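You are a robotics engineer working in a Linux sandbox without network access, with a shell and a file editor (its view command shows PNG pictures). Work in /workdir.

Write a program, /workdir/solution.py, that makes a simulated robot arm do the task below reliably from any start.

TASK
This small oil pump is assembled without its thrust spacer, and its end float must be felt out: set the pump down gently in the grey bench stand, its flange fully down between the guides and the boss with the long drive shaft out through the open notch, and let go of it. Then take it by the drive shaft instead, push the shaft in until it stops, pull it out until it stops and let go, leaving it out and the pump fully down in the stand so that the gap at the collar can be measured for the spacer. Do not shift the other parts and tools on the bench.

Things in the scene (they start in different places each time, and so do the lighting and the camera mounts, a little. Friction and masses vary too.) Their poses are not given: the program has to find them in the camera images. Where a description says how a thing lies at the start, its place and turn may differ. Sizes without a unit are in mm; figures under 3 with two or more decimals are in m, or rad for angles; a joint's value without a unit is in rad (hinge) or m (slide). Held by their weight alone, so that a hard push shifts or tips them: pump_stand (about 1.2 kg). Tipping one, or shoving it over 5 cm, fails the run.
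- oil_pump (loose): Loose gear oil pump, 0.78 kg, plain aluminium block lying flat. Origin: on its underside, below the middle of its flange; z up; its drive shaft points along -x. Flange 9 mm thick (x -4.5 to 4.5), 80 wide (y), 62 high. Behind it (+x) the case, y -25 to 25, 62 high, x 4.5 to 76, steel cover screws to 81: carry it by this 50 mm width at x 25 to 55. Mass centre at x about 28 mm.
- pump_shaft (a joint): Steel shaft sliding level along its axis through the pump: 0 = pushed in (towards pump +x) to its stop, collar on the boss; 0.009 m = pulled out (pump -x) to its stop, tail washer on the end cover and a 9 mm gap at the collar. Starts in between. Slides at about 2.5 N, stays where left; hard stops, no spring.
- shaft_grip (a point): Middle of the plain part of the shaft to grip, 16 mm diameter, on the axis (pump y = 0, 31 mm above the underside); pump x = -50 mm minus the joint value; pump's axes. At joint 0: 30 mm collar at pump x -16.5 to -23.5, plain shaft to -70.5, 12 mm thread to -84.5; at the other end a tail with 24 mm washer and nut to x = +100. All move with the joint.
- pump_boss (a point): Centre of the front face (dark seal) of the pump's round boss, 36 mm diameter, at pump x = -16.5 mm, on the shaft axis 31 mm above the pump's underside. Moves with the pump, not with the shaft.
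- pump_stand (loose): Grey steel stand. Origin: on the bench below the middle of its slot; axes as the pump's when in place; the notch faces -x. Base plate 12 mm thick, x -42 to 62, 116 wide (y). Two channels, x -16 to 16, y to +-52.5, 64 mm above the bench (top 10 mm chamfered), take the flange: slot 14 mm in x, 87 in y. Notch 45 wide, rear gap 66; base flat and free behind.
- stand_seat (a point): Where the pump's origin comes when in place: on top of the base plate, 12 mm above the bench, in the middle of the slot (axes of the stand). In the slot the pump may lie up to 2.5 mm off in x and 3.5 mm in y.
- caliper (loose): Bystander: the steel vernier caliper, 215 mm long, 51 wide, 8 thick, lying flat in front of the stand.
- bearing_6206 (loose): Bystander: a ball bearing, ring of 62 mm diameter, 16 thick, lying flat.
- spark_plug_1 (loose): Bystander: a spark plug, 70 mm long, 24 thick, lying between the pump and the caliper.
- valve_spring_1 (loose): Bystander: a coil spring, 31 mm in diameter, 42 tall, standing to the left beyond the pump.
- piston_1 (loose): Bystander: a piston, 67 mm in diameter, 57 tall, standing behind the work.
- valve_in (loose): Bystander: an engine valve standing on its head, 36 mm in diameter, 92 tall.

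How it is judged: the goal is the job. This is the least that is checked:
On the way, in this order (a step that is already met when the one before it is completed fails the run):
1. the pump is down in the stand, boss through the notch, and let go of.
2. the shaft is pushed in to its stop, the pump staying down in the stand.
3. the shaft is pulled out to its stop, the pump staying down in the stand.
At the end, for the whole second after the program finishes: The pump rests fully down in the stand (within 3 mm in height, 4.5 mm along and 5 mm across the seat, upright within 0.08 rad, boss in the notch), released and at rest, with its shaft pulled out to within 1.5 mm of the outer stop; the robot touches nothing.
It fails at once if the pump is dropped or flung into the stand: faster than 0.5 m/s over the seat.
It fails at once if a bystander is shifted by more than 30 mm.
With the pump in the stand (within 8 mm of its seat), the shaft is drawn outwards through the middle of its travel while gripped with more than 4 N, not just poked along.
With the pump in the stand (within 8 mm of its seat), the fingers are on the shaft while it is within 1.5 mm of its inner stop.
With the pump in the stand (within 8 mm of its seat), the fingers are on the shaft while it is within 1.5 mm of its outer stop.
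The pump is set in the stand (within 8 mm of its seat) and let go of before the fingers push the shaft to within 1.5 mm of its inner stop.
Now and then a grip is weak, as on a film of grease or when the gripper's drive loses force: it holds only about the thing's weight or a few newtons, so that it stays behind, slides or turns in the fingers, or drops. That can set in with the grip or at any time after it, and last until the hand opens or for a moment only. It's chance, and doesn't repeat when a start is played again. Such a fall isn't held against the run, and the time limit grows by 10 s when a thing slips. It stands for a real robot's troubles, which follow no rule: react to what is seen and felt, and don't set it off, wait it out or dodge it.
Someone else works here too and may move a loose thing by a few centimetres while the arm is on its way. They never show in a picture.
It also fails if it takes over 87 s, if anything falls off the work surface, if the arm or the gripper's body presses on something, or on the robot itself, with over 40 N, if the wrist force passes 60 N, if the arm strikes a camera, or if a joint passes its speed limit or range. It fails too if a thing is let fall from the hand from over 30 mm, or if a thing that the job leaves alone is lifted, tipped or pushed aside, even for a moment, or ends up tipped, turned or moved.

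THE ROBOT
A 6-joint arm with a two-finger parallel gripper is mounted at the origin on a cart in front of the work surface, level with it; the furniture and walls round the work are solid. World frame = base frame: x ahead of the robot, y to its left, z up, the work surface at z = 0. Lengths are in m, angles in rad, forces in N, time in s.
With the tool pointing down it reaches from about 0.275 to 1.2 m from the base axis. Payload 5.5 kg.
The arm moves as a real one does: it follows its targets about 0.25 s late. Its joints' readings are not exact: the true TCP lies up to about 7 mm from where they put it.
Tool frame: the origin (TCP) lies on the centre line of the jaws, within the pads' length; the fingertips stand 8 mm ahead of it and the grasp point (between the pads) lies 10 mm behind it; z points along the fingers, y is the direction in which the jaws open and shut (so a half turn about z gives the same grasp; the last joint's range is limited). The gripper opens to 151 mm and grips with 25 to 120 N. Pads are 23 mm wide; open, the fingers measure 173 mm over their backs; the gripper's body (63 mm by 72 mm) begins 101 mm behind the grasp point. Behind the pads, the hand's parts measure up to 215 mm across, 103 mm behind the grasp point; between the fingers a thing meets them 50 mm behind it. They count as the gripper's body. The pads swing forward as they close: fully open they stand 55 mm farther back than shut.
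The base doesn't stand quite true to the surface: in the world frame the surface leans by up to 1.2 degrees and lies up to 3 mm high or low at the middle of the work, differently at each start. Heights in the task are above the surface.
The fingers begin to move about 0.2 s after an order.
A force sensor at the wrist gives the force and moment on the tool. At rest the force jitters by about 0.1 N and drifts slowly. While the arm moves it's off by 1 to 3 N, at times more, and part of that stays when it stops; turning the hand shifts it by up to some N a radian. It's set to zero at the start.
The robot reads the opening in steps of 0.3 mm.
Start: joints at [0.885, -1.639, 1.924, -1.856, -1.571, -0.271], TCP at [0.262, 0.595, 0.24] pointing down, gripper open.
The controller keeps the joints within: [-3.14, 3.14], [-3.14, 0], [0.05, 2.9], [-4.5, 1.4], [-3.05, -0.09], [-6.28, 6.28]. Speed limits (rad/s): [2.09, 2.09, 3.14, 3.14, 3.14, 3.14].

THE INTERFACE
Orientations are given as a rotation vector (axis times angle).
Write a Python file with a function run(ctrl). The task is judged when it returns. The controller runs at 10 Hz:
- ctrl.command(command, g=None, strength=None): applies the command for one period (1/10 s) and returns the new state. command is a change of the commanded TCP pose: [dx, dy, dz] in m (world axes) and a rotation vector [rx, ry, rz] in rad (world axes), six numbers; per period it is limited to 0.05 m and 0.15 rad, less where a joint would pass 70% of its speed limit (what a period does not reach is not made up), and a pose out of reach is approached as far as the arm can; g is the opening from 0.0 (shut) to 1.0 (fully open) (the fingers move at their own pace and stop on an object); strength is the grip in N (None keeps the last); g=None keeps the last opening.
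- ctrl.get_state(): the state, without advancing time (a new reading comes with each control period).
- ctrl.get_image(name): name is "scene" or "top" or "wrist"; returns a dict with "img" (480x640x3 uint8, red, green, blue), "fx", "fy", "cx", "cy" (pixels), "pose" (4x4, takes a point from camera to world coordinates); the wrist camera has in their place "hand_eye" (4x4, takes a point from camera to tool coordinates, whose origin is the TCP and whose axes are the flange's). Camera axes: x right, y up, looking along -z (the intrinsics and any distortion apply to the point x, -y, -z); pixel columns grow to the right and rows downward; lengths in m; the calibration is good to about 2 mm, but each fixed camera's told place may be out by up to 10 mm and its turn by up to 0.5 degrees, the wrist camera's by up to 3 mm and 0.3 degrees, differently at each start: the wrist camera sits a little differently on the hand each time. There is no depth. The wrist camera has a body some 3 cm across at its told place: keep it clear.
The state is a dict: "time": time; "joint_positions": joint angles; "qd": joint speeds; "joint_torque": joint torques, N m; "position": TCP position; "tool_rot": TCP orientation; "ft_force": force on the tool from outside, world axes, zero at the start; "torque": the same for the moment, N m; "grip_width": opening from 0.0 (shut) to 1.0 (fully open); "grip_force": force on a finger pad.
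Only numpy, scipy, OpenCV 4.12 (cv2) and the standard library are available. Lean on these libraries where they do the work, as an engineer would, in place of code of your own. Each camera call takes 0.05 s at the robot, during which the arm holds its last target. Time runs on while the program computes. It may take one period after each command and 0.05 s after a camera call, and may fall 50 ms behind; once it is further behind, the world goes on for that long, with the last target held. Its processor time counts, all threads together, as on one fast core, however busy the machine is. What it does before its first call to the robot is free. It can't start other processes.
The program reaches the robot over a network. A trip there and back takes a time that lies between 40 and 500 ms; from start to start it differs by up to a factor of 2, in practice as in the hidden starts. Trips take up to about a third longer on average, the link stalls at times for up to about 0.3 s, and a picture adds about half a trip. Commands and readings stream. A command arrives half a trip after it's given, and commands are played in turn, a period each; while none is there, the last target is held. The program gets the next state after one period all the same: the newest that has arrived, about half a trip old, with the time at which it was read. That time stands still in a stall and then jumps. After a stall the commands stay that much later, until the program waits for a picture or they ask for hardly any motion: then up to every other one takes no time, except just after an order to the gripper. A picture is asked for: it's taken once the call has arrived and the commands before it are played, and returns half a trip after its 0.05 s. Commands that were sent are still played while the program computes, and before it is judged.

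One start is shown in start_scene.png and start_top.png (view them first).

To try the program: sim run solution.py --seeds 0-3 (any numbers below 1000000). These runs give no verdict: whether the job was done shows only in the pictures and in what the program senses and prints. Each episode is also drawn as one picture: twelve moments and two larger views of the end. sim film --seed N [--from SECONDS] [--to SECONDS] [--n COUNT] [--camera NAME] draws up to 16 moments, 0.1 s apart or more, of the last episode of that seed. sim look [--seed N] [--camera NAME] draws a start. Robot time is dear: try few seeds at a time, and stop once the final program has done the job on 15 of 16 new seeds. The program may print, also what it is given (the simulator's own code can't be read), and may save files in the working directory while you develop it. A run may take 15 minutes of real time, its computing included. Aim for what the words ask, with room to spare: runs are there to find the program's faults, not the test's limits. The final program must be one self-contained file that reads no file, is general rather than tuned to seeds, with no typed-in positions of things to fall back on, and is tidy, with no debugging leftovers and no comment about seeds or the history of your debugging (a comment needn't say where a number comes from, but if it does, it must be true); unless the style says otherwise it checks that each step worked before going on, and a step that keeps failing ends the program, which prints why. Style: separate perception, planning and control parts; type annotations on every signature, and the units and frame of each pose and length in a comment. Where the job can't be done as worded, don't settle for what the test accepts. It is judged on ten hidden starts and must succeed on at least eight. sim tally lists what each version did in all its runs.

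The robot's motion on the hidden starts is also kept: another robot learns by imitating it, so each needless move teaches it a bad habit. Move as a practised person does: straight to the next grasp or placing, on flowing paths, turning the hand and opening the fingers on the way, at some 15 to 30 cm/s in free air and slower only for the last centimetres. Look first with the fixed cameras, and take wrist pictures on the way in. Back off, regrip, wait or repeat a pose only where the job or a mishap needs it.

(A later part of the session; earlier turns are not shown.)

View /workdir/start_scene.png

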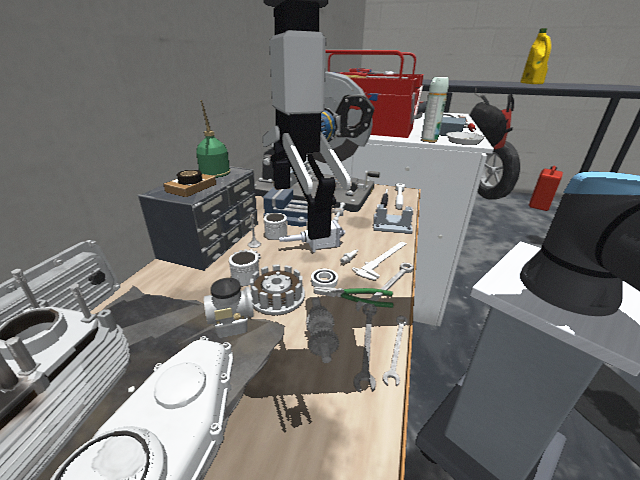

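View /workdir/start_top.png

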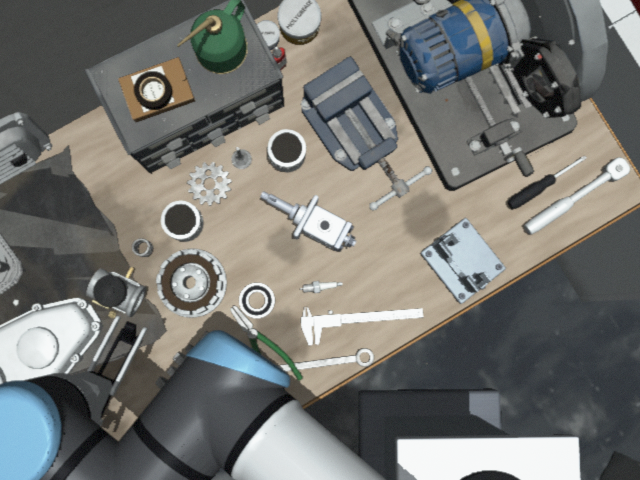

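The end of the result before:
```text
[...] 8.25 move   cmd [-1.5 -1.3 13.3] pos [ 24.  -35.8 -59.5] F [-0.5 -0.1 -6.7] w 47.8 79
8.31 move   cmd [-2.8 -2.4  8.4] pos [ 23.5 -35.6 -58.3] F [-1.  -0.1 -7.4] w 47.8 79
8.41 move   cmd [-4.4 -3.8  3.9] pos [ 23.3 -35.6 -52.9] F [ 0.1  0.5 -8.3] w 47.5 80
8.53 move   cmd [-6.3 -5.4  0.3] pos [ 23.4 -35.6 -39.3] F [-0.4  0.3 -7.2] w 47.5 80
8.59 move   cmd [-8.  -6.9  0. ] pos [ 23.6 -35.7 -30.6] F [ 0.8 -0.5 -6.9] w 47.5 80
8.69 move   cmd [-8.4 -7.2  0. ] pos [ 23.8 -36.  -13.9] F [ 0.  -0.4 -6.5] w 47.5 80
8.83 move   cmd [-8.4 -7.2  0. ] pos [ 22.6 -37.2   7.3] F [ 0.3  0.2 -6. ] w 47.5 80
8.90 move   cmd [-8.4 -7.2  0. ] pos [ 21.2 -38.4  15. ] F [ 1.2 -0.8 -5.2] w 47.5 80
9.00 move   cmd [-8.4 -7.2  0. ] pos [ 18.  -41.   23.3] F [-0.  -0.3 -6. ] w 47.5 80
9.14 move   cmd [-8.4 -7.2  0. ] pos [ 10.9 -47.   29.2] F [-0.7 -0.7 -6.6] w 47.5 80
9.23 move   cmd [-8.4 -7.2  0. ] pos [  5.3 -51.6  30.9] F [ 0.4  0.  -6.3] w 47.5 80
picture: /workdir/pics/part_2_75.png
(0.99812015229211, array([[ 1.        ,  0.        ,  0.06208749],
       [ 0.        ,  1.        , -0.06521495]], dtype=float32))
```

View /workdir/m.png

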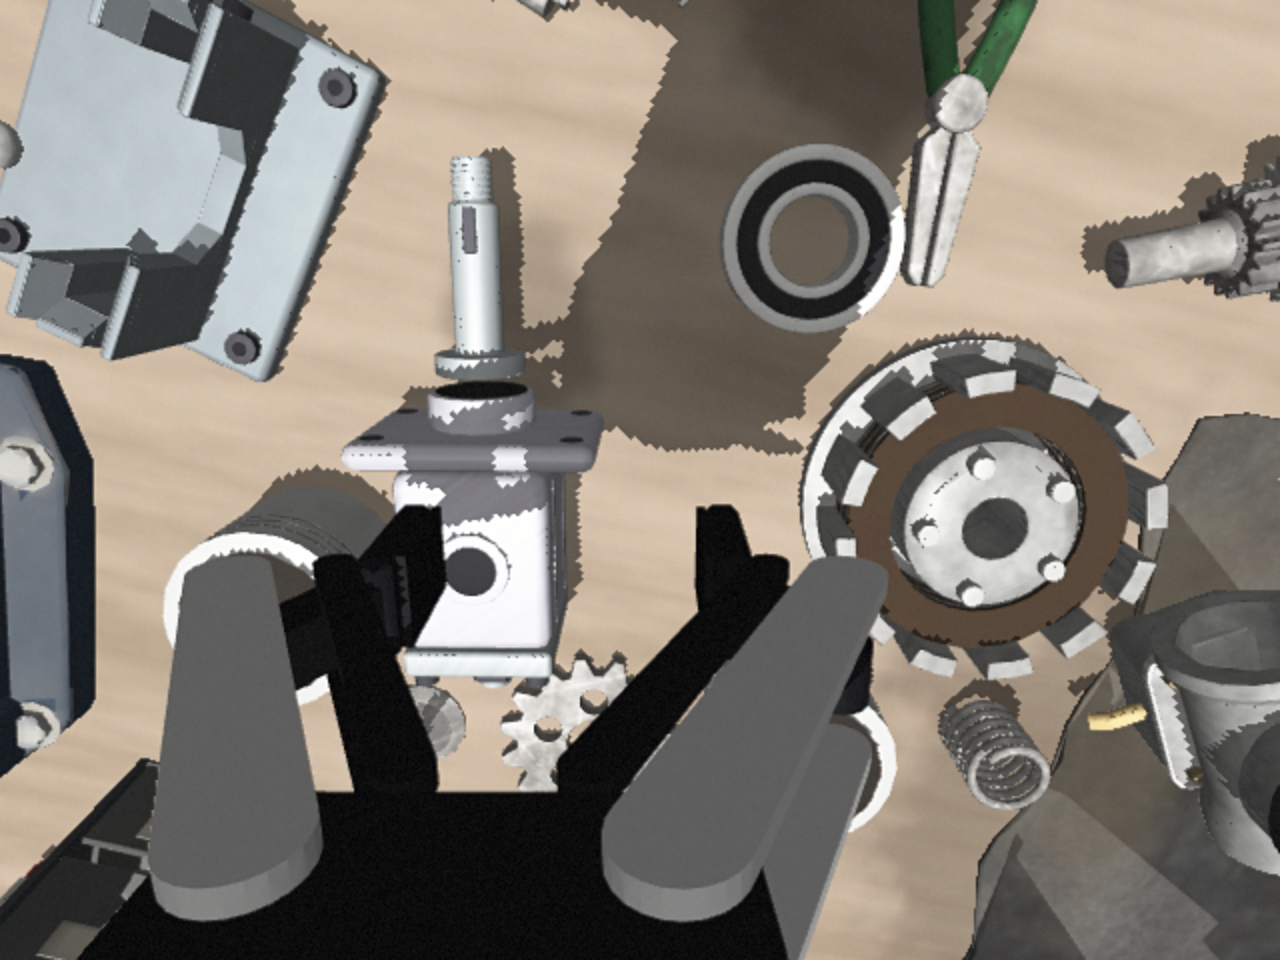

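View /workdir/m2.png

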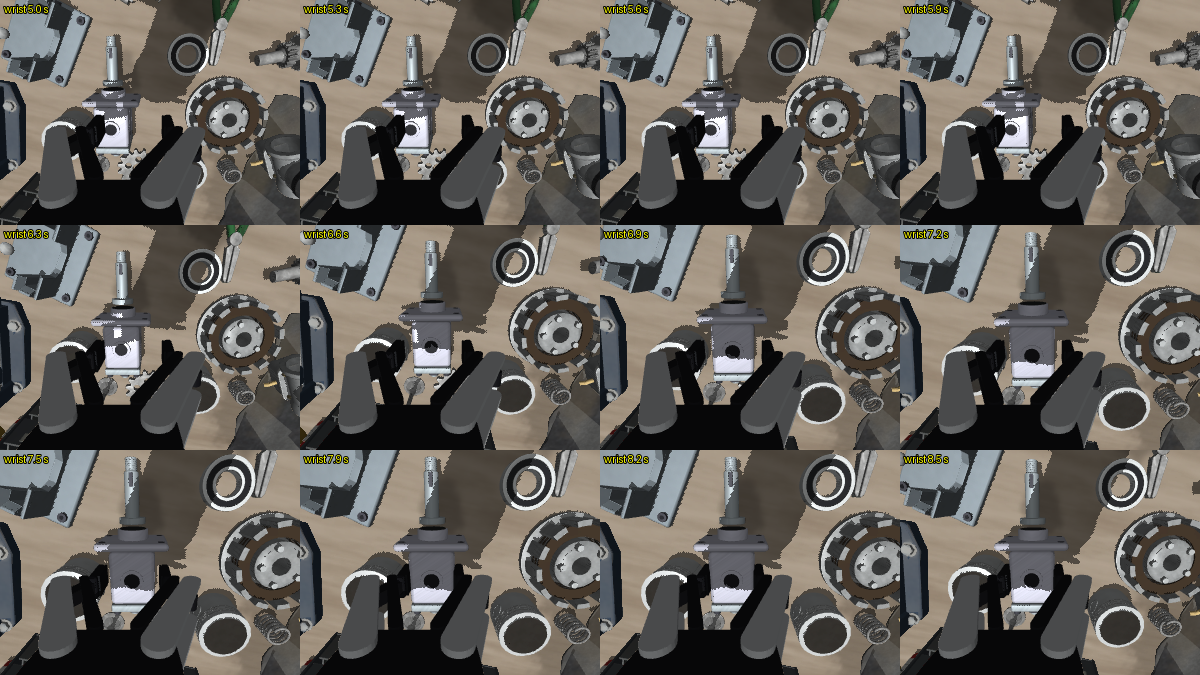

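```bash
cd /workdir && wc solution.py && sed -n 1,420p solution.py
```

```bash
cd /workdir && sed -n 420,1000p solution.py
```

```text
  946  6426 49383 solution.py
"""Set the oil pump in its stand, then push its shaft to the inner stop and pull it to the outer one.

Lengths are in m, angles in rad and forces in N, in the world frame, unless a comment says otherwise.
The parts are perception (outline models fitted to pictures), planning (hand poses and paths),
control (streaming the paths, feeling for contact) and the job, which checks each step.
"""
from __future__ import annotations

from dataclasses import dataclass, replace
from itertools import product
from typing import Any, Callable, Iterable, Iterator, Sequence

import cv2
import numpy as np
from scipy.spatial.transform import Rotation

Array = np.ndarray
Pose = np.ndarray  # 4x4, takes a point (m) from a thing's frame to the world unless said otherwise

MM = 1e-3
X, Y, Z = np.eye(3)
PERIOD = 0.1             # s
FULL_OPENING = 151 * MM  # between the pads
SHAFT_TRAVEL = 9 * MM    # along the pump's -x


class Failure(Exception):
    """The job cannot go on; the message says why."""


class Mishap(Exception):
    """A step went wrong in a way that another try may put right."""


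def pose(position: Sequence[float] = (0, 0, 0), rotvec: Sequence[float] = (0, 0, 0)) -> Pose:
    """The pose with this position (m) and rotation vector (rad)."""
    result = np.eye(4)
    result[:3, :3] = Rotation.from_rotvec(np.array(rotvec, float)).as_matrix()
    result[:3, 3] = position
    return result


def moved(frame: Pose, change: Array) -> Pose:
    """The pose shifted by change[:3] (m) and turned about its origin by change[3:] (rad), world axes."""
    result = pose(frame[:3, 3] + change[:3], change[3:])
    result[:3, :3] = result[:3, :3] @ frame[:3, :3]
    return result


def difference(goal: Pose, start: Pose) -> Array:
    """The change (m and rad, world axes) for which moved(start, change) is the goal."""
    turn = Rotation.from_matrix(goal[:3, :3] @ start[:3, :3].T)
    return np.r_[goal[:3, 3] - start[:3, 3], turn.as_rotvec()]


def raised(frame: Pose, height: float) -> Pose:
    """The pose `height` m higher in the world."""
    return pose(height * Z) @ frame


def apply(frame: Pose, points: Array) -> Array:
    """Points (m) taken through a pose."""
    return points @ frame[:3, :3].T + frame[:3, 3]


def box(x: Sequence[float], y: Sequence[float], z: Sequence[float]) -> Array:
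    """Corners (m) of the box with these extents (mm)."""
    return np.array(list(product(x, y, z))) * MM


# ---------------------------------------------------------------------------------------------
# Perception
# ---------------------------------------------------------------------------------------------

# One sample of an outline, in the thing's frame. `point` (m) lies on the edge, or on the axis of
# its rounding of `radius` (m). The edge runs `along`, and `out` points to its darker or
# bench-coloured side. It shows only to a camera on the side `facing`. It moves with the shaft if
# `slides` is 1.
EDGE = np.dtype([("point", float, 3), ("along", float, 3), ("out", float, 3),
                 ("facing", float, 3), ("radius", float), ("slides", float)])


def line(start: Sequence[float], end: Sequence[float], out: Array, radius: float = 0.0,
         facing: Array = Z, slides: bool = False, pitch: float = 3.0) -> Array:
    """Samples of a straight edge; lengths in mm, the thing's frame."""
    span = np.subtract(end, start)
    length = np.linalg.norm(span)
    edge = np.zeros(int(length / pitch) + 2, EDGE)
    edge["point"] = np.linspace(start, end, len(edge)) * MM
    edge["along"], edge["out"], edge["facing"] = span / length, out, facing
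    edge["radius"], edge["slides"] = radius * MM, slides
    return edge


def arc(centre: Sequence[float], radius: float, axis: Array, count: int, out: Array | None = None,
        half_angle: float = np.pi, facing: Array = Z, slides: bool = False) -> Array:
    """Samples of a circle about X or Z, dark inside unless `out` is given; mm, the thing's frame."""
    angles = half_angle * ((2 * np.arange(count) + 1) / count - 1)
    radial = np.outer(np.cos(angles), np.cross(axis, Y)) + np.outer(np.sin(angles), Y)
    edge = np.zeros(count, EDGE)
    edge["point"] = (np.array(centre) + radius * radial) * MM
    edge["along"], edge["out"] = np.cross(axis, radial), -radial if out is None else out
    edge["facing"], edge["slides"] = facing, slides
    return edge


def mirrored(*edges: Array) -> Array:
    """The edges together with their mirror images in the plane y = 0."""
    half = np.concatenate(edges)
    other = half.copy()
    for name in ("point", "along", "out", "facing"):
        other[name][:, 1] *= -1
    return np.concatenate([half, other])


@dataclass(frozen=True)
class Model:
    """What a thing looks like; lengths in m, the thing's frame."""
    edges: Array
    marks: Array             # centres of round marks on top, from which a search starts
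    mark_core: float         # a mark reaches out to this radius
    mark_ring: float         # and its surroundings are at this one
    least_seen: int          # a fit with fewer edge samples in view is marked down
    dark_marks: bool = True  # the marks are darker than all around them; if not, greyer than the bench


def pump_model() -> Model:
    """The pump's outline; mm, the pump's frame, shaft pushed in."""
    port = (36.9, 0, 64)
    edges = np.concatenate([
        arc(port, 8.4, Z, 24),
        arc((-16.3, 0, 31), 15.3, X, 12, half_angle=1.1, facing=-X),                   # seal
        arc((-16.7, 0, 31), 15, X, 5, out=X, half_angle=0.8, facing=-X, slides=True),  # collar
        arc((-85, 0, 31), 5.5, X, 6, out=-X, half_angle=0.8, slides=True),             # tip
        line((-70, -1, 38.7), (-70, 1, 38.7), X, slides=True, pitch=1),                # keyway, ends
        line((-55.7, -1, 38.7), (-55.7, 1, 38.7), -X, slides=True, pitch=1),
        mirrored(
            line((10, 18.5, 55.5), (62, 18.5, 55.5), Y, 6.5),               # case
            line((0.2, 27, 57.7), (0.2, 36, 57.7), X, 4.3, pitch=2),        # flange, back
            line((-0.2, 35.7, 8), (-0.2, 35.7, 56), Y, 4.3, -X, pitch=5),   # flange, side
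            line((-1, 35.7, 57.7), (1, 35.7, 57.7), Y, 4.3),
            arc((-4.5, 32.3, 9.3), 3.9, X, 6, facing=-X),                   # flange holes
            arc((-4.5, 32.3, 52.7), 3.9, X, 6, facing=-X),
            line((-11, 0, 31), (-15, 0, 31), Y, 18),                        # boss
            line((-18, 0, 31), (-22, 0, 31), Y, 15, slides=True),           # collar
            line((-28, 0, 31), (-67, 0, 31), Y, 8, slides=True),            # plain shaft
            line((-66, 2.2, 38.7), (-57, 2.2, 38.7), -Y, slides=True),      # keyway, side
        )])
    return Model(edges, np.array([port]) * MM, 8 * MM, 11 * MM, least_seen=130)


def stand_model() -> Model:
    """The stand's outline; mm, the stand's frame."""
    bolts = [(-32.1, 47.4), (52.5, 47.4)]
    # A side of the base plate ends at its lower edge if the camera sees it, else at its upper one.
    sides = [((-40, 2), (-40, 54), -X, 3), ((60, 2), (60, 54), X, 5),
             ((-38, 56), (-18, 56), Y, 3), ((25, 56), (58, 56), Y, 5)]
    edges = mirrored(
        *(line((*start, z), (*end, z), out, 2, sign * out, pitch=pitch)
          for start, end, out, pitch in sides for z, sign in ((2, 1), (10, -1))),
        *(arc((*bolt, 14.2), 6, Z, 12) for bolt in bolts),           # bolt heads
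        *(arc((*bolt, 17.2), 2.3, Z, 6) for bolt in bolts),          # their sockets
        line((-16, 24, 12), (-16, 50, 12), X, facing=-X),            # front wall, foot
        line((-16, 25, 64), (-16, 50, 64), -X, facing=-X, pitch=2),  # front wall, top
        line((-13, 25, 64), (-13, 50, 64), X, pitch=2),              # chamfer
        line((16, 34, 12), (16, 50, 12), -X, facing=X, pitch=2),     # rear wall, foot
        line((16, 34, 64), (16, 50, 64), X, facing=X, pitch=1.5),    # rear wall, top
    )
    marks = np.array([(x, side * y, 16) for x, y in bolts for side in (1, -1)])
    return Model(edges, marks * MM, 2.5 * MM, 8 * MM, least_seen=70)


def handle_model() -> Model:
    """The outline of the vice's handle; mm, origin on the bench below its hub, y along its bar."""
    edges = mirrored(
        *(line((0, 15, 36), (0, 48, 36), side, 4.2, pitch=2) for side in (X, -X)),  # bar
        *(line((0, 56, 36), (0, 60, 36), side, 7, pitch=2) for side in (X, -X)),    # ball
        line((-2, 58, 36), (2, 58, 36), Y, 7, pitch=2),
        *(line((6 * side, 0, 36), (10 * side, 0, 36), Y, 12, pitch=2) for side in (1, -1)),  # hub
    )
    return Model(edges, np.array([(0, 58, 36)]) * MM, 6 * MM, 12 * MM, least_seen=90, dark_marks=False)


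PUMP, STAND, HANDLE = pump_model(), stand_model(), handle_model()
# Convex bodies that hide what lies behind them; m, the pump's frame.
PUMP_BODIES = [box((-6, 6), (-41, 41), (0, 63)), box((4, 100), (-27, 27), (0, 63)),
               box((-34, -4), (-19, 19), (20, 45)), box((-95, -30), (-10, 10), (25, 37))]
LEAST_MATCH, SURE_MATCH = 0.55, 0.65  # shares of a model's outline that must be found


def fingertip(opening: float) -> float:
    """Tool z (m) of the fingertips, which swing back on 80 mm links as they open to `opening` m."""
    return 8 * MM - 80 * MM + np.sqrt((80 * MM) ** 2 - (opening / 2) ** 2)


def hand_bodies(opening: float) -> list[Array]:
    """Convex bodies (m, tool frame) that cover the hand in a wrist picture at this opening (m)."""
    half, tip = opening / MM / 2, fingertip(opening) / MM
    pad = box((-12, 12), (half - 1, half + 16), (tip + 1, tip - 38))
    links = np.r_[box((-16, 18), (half + 6, half + 42), (tip - 40,)), box((-16, 18), (8, 48), (-120,))]
    return [pad, links, pad * [1, -1, 1], links * [1, -1, 1], box((-60, 18), (-48, 48), (-125, -150))]


def circle(radius: float, thickness: int) -> Array:
    """A filter kernel: a circle of this radius and line thickness (pixels)."""
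    size = round(radius)
    return cv2.circle(np.zeros((2 * size + 1,) * 2, np.uint8), (size, size), size, 1, thickness)


class View:
    """One picture with its camera."""

    def __init__(self, shot: dict[str, Any], camera: Pose) -> None:
        self.camera = camera
        self.focal = np.array([shot["fx"], -shot["fy"]])  # pixels
        self.centre = np.array([shot["cx"], shot["cy"]])  # pixels
        red, green, blue = cv2.split(shot["img"].astype(np.float32))
        self.light = cv2.GaussianBlur(np.log((red + green + blue) / 3 + 30), (0, 0), 0.6)
        # The bench is redder than the metal parts, in the light and in the shade alike.
        self.warmth = cv2.GaussianBlur(np.log((red + 10) / (blue + 10)), (0, 0), 0.6)
        self.slopes = cv2.merge([cv2.Scharr(channel, cv2.CV_32F, dx, 1 - dx, scale=1 / 32)
                                 for channel in (-self.light, self.warmth) for dx in (1, 0)])
        self.clear = np.ones(self.light.shape, np.uint8)

    def project(self, points: Array) -> Array:
        """Pixels (column, row) of world points (m)."""
        local = (points - self.camera[:3, 3]) @ self.camera[:3, :3]
        return self.centre + self.focal * local[..., :2] / -local[..., 2:]

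    def scale(self, point: Array) -> float:
        """Pixels per m, roughly, at the height of a world point (m)."""
        return self.focal[0] / (self.camera[2, 3] - point[2])

    def onto_level(self, pixels: Array, height: float) -> Array:
        """World points (m) at which the pixels' rays pass the given world height (m)."""
        rays = np.c_[(pixels - self.centre) / self.focal, -np.ones(len(pixels))] @ self.camera[:3, :3].T
        return self.camera[:3, 3] + rays * (height - self.camera[2, 3]) / rays[:, 2:]

    def hide(self, frame: Pose, bodies: Iterable[Array]) -> None:
        """From now on leave out what lies behind these convex bodies (corners in m, in `frame`)."""
        for corners in bodies:
            cv2.fillConvexPoly(self.clear, cv2.convexHull(np.int32(self.project(apply(frame, corners)))), 0)

    def shows(self, pixels: Array) -> Array:
        """Whether the pixels (n x m x 2) are inside the picture and not hidden."""
        return cv2.remap(self.clear, np.float32(pixels), None, cv2.INTER_NEAREST) > 0

    def edge_strength(self, pixels: Array, normals: Array) -> Array:
        """How steeply the picture gets darker or redder along the normals at the pixels (n x m x 2)."""
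        slopes = cv2.remap(self.slopes, np.float32(pixels), None, cv2.INTER_LINEAR)
        darker = slopes[..., 0] * normals[..., 0] + slopes[..., 1] * normals[..., 1]
        redder = slopes[..., 2] * normals[..., 0] + slopes[..., 3] * normals[..., 1]
        return np.maximum(darker, 0) + 2 * np.maximum(redder, 0)

    def spots(self, model: Model, scale: float) -> tuple[Array, Array]:
        """Pixels of spots like the model's marks at `scale` pixels per m, and a map of their clearness."""
        disc, ring = circle(model.mark_core * scale, cv2.FILLED), circle(model.mark_ring * scale, 1)
        core = cv2.filter2D(self.light if model.dark_marks else self.warmth, -1, disc / disc.sum())
        if model.dark_marks:
            surroundings = cv2.erode(cv2.GaussianBlur(self.light, (0, 0), 0.7 * MM * scale), ring)
        else:
            surroundings = cv2.filter2D(self.warmth, -1, ring / ring.sum())
        contrast = np.maximum(surroundings - core, 0) * self.clear
        darkest = core == cv2.erode(core, np.ones((len(ring) // 2 | 1,) * 2, np.uint8))
        return np.argwhere(darkest & (contrast > 0.08))[:, ::-1], cv2.dilate(contrast, np.ones_like(ring))

    def outlines(self, edges: Array, frames: Array, shafts: Array) -> tuple[Array, Array, Array]:
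        """Pixels, outward normals and visibility of the edges for n poses and joint values (m)."""
        to_world, origins = frames[:, :3, :3].transpose(0, 2, 1), frames[:, None, :3, 3]
        points = edges["point"] - shafts[:, None, None] * np.outer(edges["slides"], X)
        rays = (self.camera[:3, 3] - origins) @ frames[:, :3, :3] - points
        across = np.cross(edges["along"], rays)
        across *= (np.sign(np.sum(across * edges["out"], axis=2)) / np.linalg.norm(across, axis=2))[..., None]
        points = (points + across * edges["radius"][:, None]) @ to_world + origins
        pixels = self.project(points)
        normals = self.project(points + MM * across @ to_world) - pixels
        normals /= np.linalg.norm(normals, axis=2, keepdims=True) + 1e-9
        return pixels, normals, (np.sum(rays * edges["facing"], axis=2) > 0) & self.shows(pixels)

    def nearest_edges(self, pixels: Array, normals: Array, reach: float) -> tuple[Array, Array]:
        """Offset (pixels) along each normal to the best edge within `reach` pixels, and its strength."""
        steps = np.arange(-reach - 0.5, reach + 0.6, 0.5)
        profile = self.edge_strength(pixels[:, None] + steps[:, None] * normals[:, None], normals[:, None])
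        before, here, after, steps = profile[:, :-2], profile[:, 1:-1], profile[:, 2:], steps[1:-1]
        peaks = here * ((here >= before) & (here > after))
        best = np.argmax(np.sqrt(peaks) * np.exp(-0.5 * (steps / reach) ** 2), axis=1)
        before, here, after, peak = (a[np.arange(len(best)), best] for a in (before, here, after, peaks))
        vertex = 0.25 * (after - before) / np.maximum(2 * here - before - after, 1e-6)
        return steps[best] + np.clip(vertex, -0.25, 0.25), peak


@dataclass(frozen=True)
class Sighting:
    """A thing as found in a picture."""
    frame: Pose
    shaft: float  # the shaft's joint value (m); means nothing for the stand
    match: float  # share of the outline in view that lies on an edge in the picture


def poses_from_marks(view: View, model: Model, guesses: Sequence[Pose], within: float, turn: float) -> Array:
    """Poses within `within` m and `turn` rad (about z) of a guess that put the marks on spots."""
    spots, clearness = view.spots(model, view.scale(apply(guesses[0], model.marks[0])))
    turns = Rotation.from_rotvec(np.outer(np.arange(-turn, turn, 0.04), Z)).as_matrix()
    groups = []
    for guess, mark in product(guesses, model.marks):
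        frames = np.tile(guess, (len(spots), len(turns), 1, 1))
        frames[..., :3, :3] = turns @ guess[:3, :3]
        frames[..., :3, 3] = view.onto_level(spots, apply(guess, mark)[2])[:, None] - frames[..., :3, :3] @ mark
        groups.append(frames[np.linalg.norm(frames[..., :2, 3] - guess[:2, 3], axis=2) < within])
    frames = np.concatenate([guesses[0][None], *groups])
    marks = view.project(model.marks @ frames[:, :3, :3].transpose(0, 2, 1) + frames[:, None, :3, 3])
    columns, rows = np.clip(np.rint(marks).astype(int), 0, np.array(clearness.shape[::-1]) - 1).T
    return frames[np.argsort(-np.sqrt(clearness[rows, columns]).sum(axis=0))[:1200 + 100 * len(guesses)]]


def poses_on_grid(guess: Pose) -> Array:
    """Poses up to 6 cm from the guess and hardly turned, for when the marks are hidden."""
    steps = np.arange(-60, 61, 3) * MM
    shifts = np.array([(x, y, 0) for x, y in product(steps, steps) if np.hypot(x, y) <= steps[-1]])
    frames = np.array([[guess @ pose(rotvec=turn * Z)] for turn in (-0.05, 0, 0.05)]).repeat(len(shifts), 1)
    frames[..., :3, 3] += shifts
    return frames.reshape(-1, 4, 4)


def likeliest(view: View, model: Model, frames: Array, count: int) -> list[Pose]:
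    """The `count` distinct poses, of many, whose outlines lie on the most edges in the picture."""
    pixels, normals, used = view.outlines(model.edges[::3], frames, np.array([SHAFT_TRAVEL / 2]))
    slack = max(1, round(2 * MM * view.scale(apply(frames[0], model.marks[0]))))  # pixels
    strength = np.max([view.edge_strength(pixels + step * normals, normals)
                       for step in range(-slack, slack + 1)], axis=0)
    scores = np.sum(np.minimum(strength / 0.1, 1) * used, axis=1) / (used.sum(axis=1) + 5)
    frames, best = frames[np.argsort(-scores)], []
    while len(frames) and len(best) < count:
        best.append(frames[0])
        frames = frames[np.linalg.norm((frames - frames[0])[:, :3] * [0.1, 0.1, 0.1, 1], axis=(1, 2)) > 0.016]
    return best


def shaft_value(view: View, frame: Pose) -> float:
    """The joint value (m) that puts the shaft's collar, keyway and tip on the strongest edges."""
    ends = PUMP.edges[(PUMP.edges["slides"] > 0) & (PUMP.edges["out"][:, 0] != 0)]
    values = np.arange(-MM, SHAFT_TRAVEL + 1.1 * MM, 0.5 * MM)
    pixels, normals, _ = view.outlines(ends, frame[None], values)
    return float(values[np.argmax(np.tanh(view.edge_strength(pixels, normals) / 0.08).sum(axis=1))])


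def refine(view: View, model: Model, start: Pose, height_spread: float, tilt_spread: float) -> Sighting:
    """Fit the outline to the picture; height (m) and tilt (rad) may stray by about the spreads."""
    # The unknowns: shift (m) and turn (rad) from `start`, world axes; the shaft's offset (m) from mid travel.
    unknowns = np.zeros(7)
    stiffness = 1 / np.array([1, 1, height_spread, tilt_spread, tilt_spread, 10, 0.01])
    nudges = np.r_[np.zeros((1, 7)), 1e-5 * np.eye(7)]
    for reach in (5.0, 4.0, 3.0, 2.0, 1.5):  # pixels
        if reach == 3.0 and model is PUMP:
            unknowns[6] = shaft_value(view, moved(start, unknowns[:6])) - SHAFT_TRAVEL / 2
        trials = unknowns + nudges
        frames = np.array([moved(start, trial[:6]) for trial in trials])
        pixels, normals, used = view.outlines(model.edges, frames, trials[:, 6] + SHAFT_TRAVEL / 2)
        offsets, strength = view.nearest_edges(pixels[0], normals[0], reach)
        slope = np.sum((pixels[1:] - pixels[0]) * normals[0], axis=2).T / 1e-5
        weights = trust = np.clip(strength / 0.08, 0, 1) * used[0]
        for _ in range(6):  # least squares, reweighted so that stray edges count for little
            step = np.linalg.lstsq(np.r_[trust[:, None] * slope, np.diag(stiffness)],
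                                   np.r_[trust * offsets, -stiffness * unknowns], rcond=None)[0]
            errors = slope @ step - offsets
            trust = weights / np.hypot(1, errors / (0.3 * reach))
        unknowns = unknowns + step
    found = used[0] & (strength > 0.04) & (np.abs(errors) < 1)
    match = found.sum() / (max(used[0].sum(), model.least_seen) + 10)
    return Sighting(moved(start, unknowns[:6]), unknowns[6] + SHAFT_TRAVEL / 2, match)


def locate(view: View, model: Model, frames: Array, count: int = 4,
           height_spread: float = 0.01, tilt_spread: float = 0.02) -> Sighting | None:
    """The best fit (see `refine`) from the `count` likeliest of the poses, or None if none is good."""
    fits = [refine(view, model, start, height_spread, tilt_spread)
            for start in likeliest(view, model, frames, count)]
    return max((fit for fit in fits if fit.match > LEAST_MATCH), key=lambda fit: fit.match, default=None)


def locate_near(view: View, model: Model, guess: Pose, within: float, turn: float) -> Sighting | None:
    """The thing within `within` m and `turn` rad of the guess, in a wrist picture.

    While the fit is doubtful the search widens: to hidden marks, then to a pump that lies askew.
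    """
    def searches() -> Iterator[Sighting | None]:
        yield locate(view, model, poses_from_marks(view, model, [guess], within, turn))
        yield locate(view, model, poses_on_grid(guess))
        if model is PUMP:
            guesses = [raised(guess, height) @ pose(rotvec=(roll, pitch, 0)) for height, roll, pitch in
                       product((0, -0.02, 0.02, 0.04, 0.06), (0, -0.25, 0.25), np.arange(-0.4, 0.9, 0.2))]
            frames = poses_from_marks(view, model, guesses, within, min(turn, 1.6))
            yield locate(view, model, frames, count=14, height_spread=0.03, tilt_spread=0.2)

    best = None
    for fit in searches():
        if fit is not None and (best is None or fit.match > best.match + 0.05):
            best = fit
        if best is not None and best.match > SURE_MATCH:
            break
    return best


def locate_from_above(view: View, model: Model) -> Sighting | None:
    """The thing anywhere on the bench, in a picture from the top camera."""
    middle = view.onto_level(view.centre[None], 0.0)[0]
    frames = poses_from_marks(view, model, [pose(middle)], 1.0, np.pi)
    fit = locate(view, model, frames, height_spread=0.05, tilt_spread=0.002)
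    if fit is None:
        return None
    # From so far off the size tells the height badly: slide the fit along its ray onto the bench.
    frame = fit.frame.copy()
    frame[:3, 3] = view.onto_level(view.project(frame[None, :3, 3]), 0.0)[0]
    return replace(fit, frame=frame)


def locate_stand(view: View, guess: Pose) -> Sighting | None:
    """The stand under the held pump; as its base is symmetric, it counts as turned round only if clearly so."""
    fit = locate_near(view, STAND, guess, 0.08, 0.8)
    turned = locate(view, STAND, poses_from_marks(view, STAND, [guess @ pose(20 * MM * X, np.pi * Z)], 0.08, 0.8))
```

```text
    turned = locate(view, STAND, poses_from_marks(view, STAND, [guess @ pose(20 * MM * X, np.pi * Z)], 0.08, 0.8))
    return turned if fit is None or turned is not None and turned.match > fit.match + 0.1 else fit


def handle_discs(view: View, stand: Pose) -> Array:
    """Discs (x, y, radius; m, the stand's frame) that cover the vice's handle if it is behind the stand."""
    frames = poses_from_marks(view, HANDLE, [stand @ pose(0.07 * X)], 0.09, np.pi)
    fit = locate(view, HANDLE, frames, height_spread=MM, tilt_spread=0.002)
    if fit is None:
        return np.empty((0, 3))
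    along = np.linspace(-58, 58, 59)  # mm
    bar = apply(np.linalg.inv(stand) @ fit.frame, np.outer(along, Y) * MM)
    return np.c_[bar[:, :2], np.select([np.abs(along) < 5, np.abs(along) > 55], [14, 7.5], 4.5) * MM]


def bulk_discs(view: View, stand: Pose) -> Array:
    """Discs (as in `handle_discs`) that cover what is wide and not bench behind the stand, like a machine's base."""
    grid = np.dstack(np.meshgrid(np.arange(66, 170), np.arange(-110, 130), 0)) * MM  # the stand's frame
    warmth = cv2.remap(view.warmth, np.float32(view.project(apply(stand, grid))), None, cv2.INTER_LINEAR)
    foreign = np.uint8(warmth < np.percentile(warmth, 80) - 0.12)
    wide = cv2.morphologyEx(foreign, cv2.MORPH_OPEN, circle(17, cv2.FILLED), borderValue=0)
    points = grid[cv2.morphologyEx(wide, cv2.MORPH_GRADIENT, np.ones((2, 2), np.uint8), borderValue=0) > 0]
    return np.c_[points[:, :2], np.full(len(points), 5 * MM)]  # the opening has rounded its corners off


def jaw_offset(view: View, tool: Pose, opening: float) -> float:
    """Tool y (m) at which a wrist picture shows the middle between the open fingertips."""
    half, tip = opening / MM / 2, fingertip(opening) / MM
    shifts = np.arange(-6, 6.1, 0.25) * MM
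    frames = np.array([tool @ pose(shift * Y) for shift in shifts])
    found = []
    for side in (1, -1):
        edge = line((5, side * half, tip), (-7, side * half, tip), side * Y, pitch=1)
        pixels, normals, _ = view.outlines(edge, frames, np.zeros(1))
        found.append(shifts[np.argmax(view.edge_strength(pixels, normals).sum(axis=1))])
    return float(np.mean(found)) if abs(found[0] - found[1]) < 3 * MM else 0.0


# ---------------------------------------------------------------------------------------------
# Planning
# ---------------------------------------------------------------------------------------------

# Tool poses in the pump's frame (m). The tool points down with its x, and so the wrist camera, on
# the shaft's side: from there the camera sees the flange and the slot.
CASE_GRASP = pose((34 * MM, 0, 43 * MM), np.pi * Y)    # over the mass centre, clear of the stand's guides
SHAFT_GRASP = pose((-50 * MM, 0, 26 * MM), np.pi * Y)  # at joint value 0
LOOKOUT = raised(CASE_GRASP, 62 * MM)                  # the fingertips are well above the pump

SEAT = pose((0, 0, 12 * MM))               # the pump in place, in the stand's frame (m)
PLAY_X, PLAY_Y = 2.5 * MM, 3.5 * MM        # of the flange in the slot, either way, the stand's axes
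MAX_SHIFT = 46 * MM                        # the stand may be slid no farther
# Heights of the pump's underside above the bench.
CARRY_HEIGHT = 95 * MM
SHIFT_HEIGHT = 51 * MM                     # the flange is in the slot, the case still above the vice's handle

CASE_OPENING, SHAFT_OPENING = 68 * MM, 44 * MM  # between the pads before a grasp
FREE_SPEED, NEAR_SPEED = 0.28, 0.10             # m/s
STROKE_SPEED, CREEP_SPEED = 0.02, 0.0025        # m/s
TURN_RADIUS = 0.22                              # m of path that count as much as a turn of 1 rad


def level(frame: Pose) -> Pose:
    """The pose with its tilt taken out."""
    return pose(frame[:3, 3], np.arctan2(frame[1, 0], frame[0, 0]) * Z)


def seat_offset(pump: Pose, stand: Pose) -> Array:
    """How far the pump lies off its seat (m and rad, the stand's axes)."""
    return difference(np.linalg.inv(stand @ SEAT) @ pump, pose())


def is_seated(pump: Pose, stand: Pose) -> bool:
    """Whether the pump is fully down in the slot; this low and this near, it can be nowhere else."""
    offset = seat_offset(pump, stand)
    return bool(np.all(np.abs(offset) < [8 * MM, 8 * MM, 8 * MM, 0.06, 0.06, 0.12]) and offset[2] < 4 * MM)


def clearing_shift(stand: Pose, obstacles: Array) -> float:
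    """The slide (m, along its y) of the stand that leaves room for the pump in it.

    The obstacles are discs (x, y, radius; m, the stand's frame).
    """
    # Centre x and half lengths in x and y (m) of the pump's case and tail. The fingers stay higher up.
    footprints = np.array([(43, 39, 25), (91, 10, 12)]) * MM
    nearer = -np.sign(stand[:3, 1] @ stand[:3, 3])  # towards the robot: the machines stand farther off
    for shift in nearer * np.arange(0, MAX_SHIFT + MM / 2, MM):
        gaps = [np.linalg.norm(np.maximum(np.abs(obstacles[:, :2] - (x, shift)) - half, 0), axis=1) - obstacles[:, 2]
                for x, *half in footprints]
        if np.all(np.array(gaps) > 4 * MM):
            return float(np.clip(shift + np.sign(shift) * 4 * MM, -MAX_SHIFT, MAX_SHIFT))  # with some to spare
    raise Failure("something fixed is in the pump's way, and the stand may not be slid far enough")


def plan_path(start: Pose, waypoints: Sequence[Pose], speed: float, corner: float) -> list[Pose]:
    """Tool poses, one a period, past the waypoints at up to `speed` m/s, corners cut from `corner` m off."""
    scale = np.r_[1, 1, 1, [TURN_RADIUS] * 3]
    knots = [np.zeros(6)] + [difference(waypoint, start) * scale for waypoint in waypoints]
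    share = np.linspace(0, 1, 30)[1:, None]
    points = [knots[0]]
    for before, knot, after in zip(knots, knots[1:], knots[2:]):
        entry, leave = (knot + (other - knot) * min(0.5, corner / (np.linalg.norm(other - knot) + 1e-9))
                        for other in (before, after))
        points.extend(points[-1] + share * (entry - points[-1]))
        points.extend((1 - share) ** 2 * entry + 2 * share * (1 - share) * knot + share ** 2 * leave)
    points = np.array([*points, *(points[-1] + share * (knots[-1] - points[-1]))])
    along = np.r_[0, np.cumsum(np.linalg.norm(np.diff(points, axis=0), axis=1))]
    if along[-1] < 1e-5:
        return [waypoints[-1]]

    # The quickest timing whose acceleration, along the path and in its bends, stays gentle.
    acceleration = 2.2 * speed  # m/s^2
    grid, spacing = np.linspace(0, along[-1], 120, retstep=True)
    points = np.stack([np.interp(grid, along, column) for column in points.T], axis=1)
    bend = np.linalg.norm(np.diff(points, 2, axis=0), axis=1) / spacing ** 2
    limits = np.r_[0, np.minimum(speed ** 2, acceleration / (bend + 1e-9)), 0]  # squared speeds
    speeds = np.sqrt(np.min(limits + 2 * acceleration * np.abs(grid[:, None] - grid), axis=1))
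    times = np.r_[0, np.cumsum(2 * spacing / (speeds[1:] + speeds[:-1]))]
    ticks = np.linspace(0, times[-1], int(np.ceil(times[-1] / PERIOD)) + 1)[1:]
    samples = np.stack([np.interp(ticks, times, column) for column in points.T], axis=1)
    return [moved(start, sample / scale) for sample in samples]


# ---------------------------------------------------------------------------------------------
# Control
# ---------------------------------------------------------------------------------------------

Watch = Callable[[], object] | None  # called each period of a move; may raise a Mishap


class Arm:
    """The robot: streams poses, keeps track of its target and of how far it trails it."""

    def __init__(self, ctrl: Any) -> None:
        self.ctrl = ctrl
        self.state = ctrl.get_state()
        self.target = self.tool
        self.trail = np.zeros((2, 6))  # m and rad still to go in each stage of a two-stage lag
        self.rest_force = np.zeros(3)  # N; the sensor's reading at rest
        self.forces = [self.rest_force]
        self.velocity = np.zeros(3)    # m/s
        self.camera_error: float | None = None  # m along tool y, from the first wrist picture

    @property
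    def tool(self) -> Pose:
        """The tool's measured pose."""
        return pose(self.state["position"], self.state["tool_rot"])

    @property
    def opening(self) -> float:
        """The measured distance between the pads (m)."""
        return self.state["grip_width"] * FULL_OPENING

    @property
    def force(self) -> Array:
        """Force on the tool from outside (N, world axes), averaged over the last readings."""
        return np.mean(self.forces[-2:], axis=0) - self.rest_force

    def tare(self) -> None:
        """Take the present force, with the weight of what is held, as zero; the arm must be at rest."""
        self.rest_force = np.array(self.state["ft_force"])
        self.forces = [self.rest_force]

    def step(self, target: Pose, opening: float | None = None, strength: float | None = None) -> None:
        """Send one period's target, and perhaps an opening (m) and a grip (N)."""
        change = difference(target, self.target)
        before = self.state
        self.state = self.ctrl.command(change, None if opening is None else opening / FULL_OPENING, strength)
        if (elapsed := self.state["time"] - before["time"]) > 0:
            self.velocity = (self.state["position"] - before["position"]) / elapsed
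        self.target = target
        self.forces = [*self.forces[-1:], np.array(self.state["ft_force"])]
        for stage in self.trail:
            stage += change
            change = 0.45 * stage
            stage -= change

    def move(self, waypoints: Sequence[Pose], speed: float = FREE_SPEED, corner: float = 0.035,
             opening: float | None = None, watch: Watch = None) -> None:
        """Follow a path (see `plan_path`), perhaps opening to `opening` m on the way."""
        for index, target in enumerate(plan_path(self.target, waypoints, speed, corner)):
            self.step(target, opening if index == 0 else None)
            if watch is not None:
                watch()

    def settle(self, within: float, watch: Watch = None) -> None:
        """Hold the target until the arm should trail it by less than `within` m."""
        while np.linalg.norm(self.trail.sum(axis=0) * np.r_[1, 1, 1, [0.1] * 3]) > within:
            self.step(self.target)
            if watch is not None:
                watch()

    def hold_until(self, done: Callable[[], bool], timeout: float = 2.5) -> None:
        """Hold the target until `done`, for at most `timeout` s."""
        for _ in range(round(timeout / PERIOD)):
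            if done():
                return
            self.step(self.target)

    def grip(self, width: float, strength: float, name: str) -> None:
        """Close on something `width` m wide with `strength` N."""
        self.step(self.target, 0.0, strength)
        self.hold_until(lambda: self.opening < width + 3 * MM and self.state["grip_force"] > 1
                        or self.opening < width - 6 * MM)
        if abs(self.opening - width) > 6 * MM:
            raise Mishap(f"the fingers closed to {self.opening / MM:.0f} mm on the {name}")

    def release(self, opening: float) -> None:
        """Start opening to `opening` m and hold still until the pads are off."""
        self.step(self.target, opening)
        self.step(self.target)

    def feel(self, direction: Array, reach: float, touched: Callable[[], bool]) -> bool:
        """Creep up to `reach` m along a world direction until `touched`; say whether it was.

        The creeping is so slow that little is added to the force while the reading is on its way.
        """
        for _ in range(round(reach / (CREEP_SPEED * PERIOD))):
            if touched():
                return True
            self.step(pose(CREEP_SPEED * PERIOD * direction) @ self.target)
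        self.hold_until(touched, timeout=1.3)
        return touched()

    def pull_back(self, height: float, opening: float | None = None) -> None:
        """At once put the target at least `height` m above the measured position."""
        rise = max(self.state["position"][2] + height - self.target[2, 3], 0.0)
        steps = int(rise / 0.035) + 1
        for _ in range(steps):
            self.step(raised(self.target, rise / steps), opening)

    def guard(self, limit: float = 14.0) -> None:
        """Take the pressure off and raise a Mishap if the force is over `limit` N."""
        if np.linalg.norm(self.force) > limit:
            self.pull_back(5 * MM)
            raise Mishap("the hand met something on its way")

    def look_from_above(self) -> View:
        """A picture from the top camera."""
        shot = self.ctrl.get_image("top")
        self.state = self.ctrl.get_state()
        return View(shot, np.array(shot["pose"]))

    def look(self, within: float, watch: Watch = None) -> tuple[View, Pose]:
        """A wrist picture, taken `within` m of the target, and the tool's pose at that moment."""
        self.settle(within, watch)
        shot = self.ctrl.get_image("wrist")
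        self.state = self.ctrl.get_state()
        # The reading is later than the picture: by then the arm has made up most of what it trailed.
        trail = self.trail.sum(axis=0)
        tool, self.target = moved(self.tool, -0.75 * trail), moved(self.tool, 0.25 * trail)
        self.trail[:] = 0
        camera = np.array(shot["hand_eye"])  # in the tool's frame
        view = View(shot, tool @ camera)
        if self.camera_error is None:
            self.camera_error = jaw_offset(view, tool, self.opening)
        view.camera = tool @ pose(-self.camera_error * Y) @ camera
        view.hide(tool, hand_bodies(self.opening))
        return view, tool


# ---------------------------------------------------------------------------------------------
# The job
# ---------------------------------------------------------------------------------------------

CASE_WIDTH, SHAFT_WIDTH = 50 * MM, 16 * MM
CASE_GRIP, SHAFT_GRIP = 75.0, 40.0  # N
LANDING_FORCE = 4.5                 # N; most of the pump's weight
STOP_RISE = 1.2                     # N over the sliding force; little more and the stand gives way
TRIES = 4


class Job:
    """The steps of the job, and what is known of the pump and the stand between them."""

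    def __init__(self, arm: Arm) -> None:
        self.arm = arm
        self.home = arm.target  # the arm is out of the top camera's way here
        self.holding = False
        self.pump, self.stand, self.shift = self.survey()
        self.free_place = self.pump.frame  # where the pump can be laid down again

    def do(self) -> None:
        """Seat the pump and work its shaft, trying again after a mishap."""
        self.approach()
        self.free_place = self.pump.frame
        for attempt in range(1, TRIES + 1):
            try:
                if self.holding or not is_seated(self.pump.frame, self.stand):
                    self.seat_pump()
                self.work_shaft()
                print(f"Done: the pump is in the stand with a gap of {self.pump.shaft / MM:.1f} mm at the collar.")
                return
            except Mishap as mishap:
                print(f"Try {attempt}: {mishap}.")
                self.recover()
        raise Failure(f"{TRIES} tries went wrong")

    # Looking

    def survey(self) -> tuple[Sighting, Pose, float]:
        """The pump and the stand as the top camera sees them, and the stand's `clearing_shift` (m)."""
        view = self.arm.look_from_above()
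        pump, stand = locate_from_above(view, PUMP), locate_from_above(view, STAND)
        if pump is None or stand is None:
            raise Failure(f"the top camera does not show the {'pump' if pump is None else 'stand'} upright")
        obstacles = np.r_[handle_discs(view, stand.frame), bulk_discs(view, stand.frame)]
        return pump, stand.frame, clearing_shift(stand.frame, obstacles)

    def inspect(self, within: float = 0.08, turn: float = 0.8) -> bool:
        """With the empty hand over the pump, find it again, and the stand if near; say whether it shows."""
        view, _ = self.arm.look(2 * MM)
        self.arm.tare()
        pump = locate_near(view, PUMP, self.pump.frame, within, turn)
        if pump is None:
            return False
        self.pump = pump
        if np.linalg.norm(pump.frame[:2, 3] - self.stand[:2, 3]) < 0.08:
            view.hide(pump.frame, PUMP_BODIES)
            stand = locate_near(view, STAND, self.stand, 0.08, 0.8)
            self.stand = self.stand if stand is None else stand.frame
        return True

    def check_seated(self) -> None:
        """Raise a Mishap unless the wrist camera shows the pump fully down in the stand."""
        if not self.inspect():
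            raise Mishap("the pump does not show in the stand")
        if not is_seated(self.pump.frame, self.stand):
            raise Mishap("the pump is not fully down in the stand")

    def check_held(self) -> None:
        """Raise a Mishap if the fingers have lost the pump, which should then lie below them."""
        if self.arm.opening < CASE_WIDTH - 6 * MM or self.arm.state["grip_force"] < 0.2:
            below = level(self.arm.tool @ np.linalg.inv(CASE_GRASP))
            below[2, 3] = self.free_place[2, 3]
            self.pump, self.holding = replace(self.pump, frame=below), False
            self.arm.pull_back(15 * MM, CASE_OPENING)  # the shut fingers must not come down on it
            raise Mishap("the pump slipped out of the fingers")

    def watch_pump(self) -> None:
        """Raise a Mishap if the held pump is lost or meets something."""
        self.check_held()
        self.arm.guard()

    # Handling the pump

    def approach(self) -> None:
        """Come in over the pump from afar and take a close look at it."""
        lookout = self.pump.frame @ LOOKOUT
        self.arm.move([raised(lookout, 0.06), lookout], corner=0.12, opening=CASE_OPENING)
        if not self.inspect():
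            self.look_wider()

    def seat_pump(self) -> None:
        """Carry the pump to the stand, lower it into the slot, let go and check how it lies."""
        if not self.holding:
            self.grip_case()
        grasp = self.line_up()
        if self.shift:
            grasp = self.shift_stand(grasp)
        self.lower(self.stand @ SEAT, grasp, 2.5 * MM)
        self.arm.move([self.pump.frame @ LOOKOUT], speed=0.2)
        self.check_seated()

    def grip_case(self) -> None:
        """Take the pump by its case."""
        arm = self.arm
        arm.move([self.pump.frame @ raised(CASE_GRASP, 42 * MM), self.pump.frame @ CASE_GRASP],
                 speed=0.16, corner=0.015, watch=arm.guard)
        arm.settle(4 * MM, arm.guard)
        arm.grip(CASE_WIDTH, CASE_GRIP, "pump's case")
        self.holding = True

    def carry_to(self, place: Pose, grasp: Pose = CASE_GRASP) -> None:
        """Lift the held pump clear and bring it over a place on the bench; `grasp` is in the pump's frame."""
        goal = raised(place, CARRY_HEIGHT) @ grasp
        lift = max(goal[2, 3] - self.arm.target[2, 3], 0.0)
        self.arm.move([raised(self.arm.target, lift), goal], watch=self.check_held)

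    def line_up(self) -> Pose:
        """Bring the pump over the stand and see both in one picture; return the tool in the pump's frame."""
        place = self.stand
        for _ in range(3):
            self.carry_to(place @ pose(8 * MM * X))  # a little to the rear, to show more of the stand
            view, tool = self.arm.look(1.2 * MM, self.check_held)
            self.check_held()
            self.arm.tare()
            held = locate_near(view, PUMP, tool @ np.linalg.inv(CASE_GRASP), 0.04, 0.1)
            grasp = CASE_GRASP if held is None else np.linalg.inv(held.frame) @ tool
            slip = difference(grasp, CASE_GRASP)
            if held is None or np.linalg.norm(slip[3:]) > 0.1 or abs(slip[0]) > 8 * MM or slip[2] > 10 * MM:
                self.lay_down(grasp, 26 * MM if held is None else 4 * MM)
                raise Mishap("the pump has slipped in the fingers")
            view.hide(held.frame, PUMP_BODIES)
            stand = locate_stand(view, self.stand)
            if stand is None:
                place = raised(place, 0.03) @ pose(0.04 * X)  # uncovers a stand that lies farther back
                continue
            self.stand = stand.frame
            offset = difference(self.stand, place)
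            if np.linalg.norm(offset[:2]) < 0.05 and abs(offset[5]) < 0.6:
                return grasp
            place = self.stand
        self.lay_down(grasp, 4 * MM)
        raise Mishap("the stand does not show under the pump")

    def shift_stand(self, grasp: Pose) -> Pose:
        """Dip the flange into the slot, draw the stand clear with it and line up again (see `line_up`)."""
        print(f"Something is in the pump's way: sliding the stand by {abs(self.shift) / MM:.0f} mm.")
        arm, side = self.arm, np.sign(self.shift)
        clear = self.stand @ pose(self.shift * Y)
        arm.move([self.stand @ raised(grasp, height) for height in (80 * MM, SHIFT_HEIGHT)],
                 speed=NEAR_SPEED, corner=0.008, watch=self.watch_pump)
        arm.settle(2 * MM, self.watch_pump)
        arm.move([clear @ pose((0, side * PLAY_Y, SHIFT_HEIGHT)) @ grasp], speed=0.04, watch=self.watch_pump)
        self.stand, self.shift = clear, 0.0
        arm.settle(MM, self.watch_pump)
        grasp = self.line_up()
        left = (np.linalg.inv(self.stand) @ clear)[1, 3]
        if side * left > 5 * MM:
            self.shift = left
            raise Mishap("the stand did not slide clear")
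        return grasp

    def lay_down(self, grasp: Pose, doubt: float) -> None:
        """Put the held pump back where it came from (see `lower`)."""
        self.carry_to(self.free_place, grasp)
        self.arm.settle(MM, self.check_held)
        self.arm.tare()
        self.lower(self.free_place, grasp, doubt)

    def lower(self, place: Pose, grasp: Pose, doubt: float) -> None:
        """Lower the pump onto a place, feeling the last `doubt` m, and let go; `grasp` is in its frame."""
        arm = self.arm

        def landed() -> bool:
            self.check_held()
            return arm.force[2] > LANDING_FORCE

        arm.move([place @ raised(grasp, height) for height in (68 * MM, doubt)],
                 speed=NEAR_SPEED, corner=0.008, watch=self.watch_pump)
        if not arm.feel(-place[:3, 2], doubt + 6 * MM, landed):
            raise Mishap("nothing took the pump's weight")
        self.pump, self.holding = replace(self.pump, frame=arm.tool @ np.linalg.inv(grasp)), False
        arm.step(raised(arm.target, MM))  # takes back part of the creep that was still on its way
        arm.release(CASE_OPENING)

    # Working the shaft

    def work_shaft(self) -> None:
        """Grip the shaft, feel it to its inner stop and then to its outer one, let go and check the gap."""
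        arm, pump = self.arm, self.pump
        grasp = pump.frame @ pose(-pump.shaft * X) @ SHAFT_GRASP
        arm.move([raised(grasp, 70 * MM), grasp], speed=0.2, opening=SHAFT_OPENING, watch=arm.guard)
        arm.settle(2.5 * MM, arm.guard)
        arm.grip(SHAFT_WIDTH, SHAFT_GRIP, "shaft")
        inwards = pump.frame[:3, 0]
        play = np.clip(PLAY_X - seat_offset(pump.frame, self.stand)[0], 0, 2 * PLAY_X)
        if not self.stroke(inwards, pump.shaft, play) and pump.shaft > MM:
            raise Mishap("the shaft's inner stop was not felt")
        # The arm first springs back from the push. The gap will show whether the pull worked.
        self.stroke(-inwards, SHAFT_TRAVEL, 2 * PLAY_X + 0.6 * MM)
        arm.release(CASE_OPENING)
        arm.move([raised(arm.target, 75 * MM), pump.frame @ LOOKOUT], speed=0.2)
        self.check_seated()
        if self.pump.shaft < SHAFT_TRAVEL - MM:
            raise Mishap(f"the gap at the collar is only {self.pump.shaft / MM:.1f} mm")

    def stroke(self, direction: Array, travel: float, play: float) -> bool:
        """Slide the gripped shaft `travel` m along a world direction; say whether its stop was felt.

        The pump slides on the stand about as easily as the shaft in the pump, so the stop is firm
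        only once the pump has also taken up its `play` (m) in the slot.
        """
        arm = self.arm
        start = arm.target[:3, 3] @ direction
        sliding = []  # N, against the motion

        def stopped() -> bool:
            gone, resistance = arm.state["position"] @ direction - start, -arm.force @ direction
            if gone < travel + play - 1.5 * MM:
                if gone > 0 and arm.velocity @ direction > 2 * MM:
                    sliding.append(resistance)
                return False
            return bool(sliding) and resistance > np.median(sliding) + STOP_RISE

        arm.move([pose((travel + play - 0.5 * MM) * direction) @ arm.target], speed=STROKE_SPEED, watch=stopped)
        return arm.feel(direction, 2.5 * MM, stopped)

    # After a mishap

    def recover(self) -> None:
        """Unless the pump is still in the hand, let go and find out where it lies."""
        if not self.holding:
            self.arm.release(CASE_OPENING)
            self.look_wider()

    def look_wider(self) -> None:
        """Find the pump from higher up or, failing that, with the top camera."""
        for last_resort in (False, True):
            if last_resort:
                self.rise_and_go(self.home)
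                self.pump, self.stand, self.shift = self.survey()
            expected = level(self.pump.frame)
            self.pump = replace(self.pump, frame=expected)
            self.rise_and_go(raised(expected @ LOOKOUT, 0.08))
            if not self.inspect(0.15, np.pi):
                continue
            surprise = difference(self.pump.frame, expected)
            if np.linalg.norm(surprise[:3]) < 0.04 and np.linalg.norm(surprise[3:]) < 0.15:
                return
            self.arm.move([self.pump.frame @ raised(LOOKOUT, 0.02)])  # square on, for a fit that can be trusted
            if self.inspect(0.03, 0.2):
                return
        raise Failure("the wrist camera does not show the pump the right way up")

    def rise_and_go(self, goal: Pose) -> None:
        """Go straight up to the goal's height, then over to it."""
        self.arm.move([raised(self.arm.target, max(goal[2, 3] - self.arm.target[2, 3], 0.0)), goal])


def run(ctrl: Any) -> None:
    """Do the job, or print why it could not be done."""
    cv2.setNumThreads(1)
    try:
        Job(Arm(ctrl)).do()
    except Failure as failure:
        print(f"Stopped: {failure}.")
```

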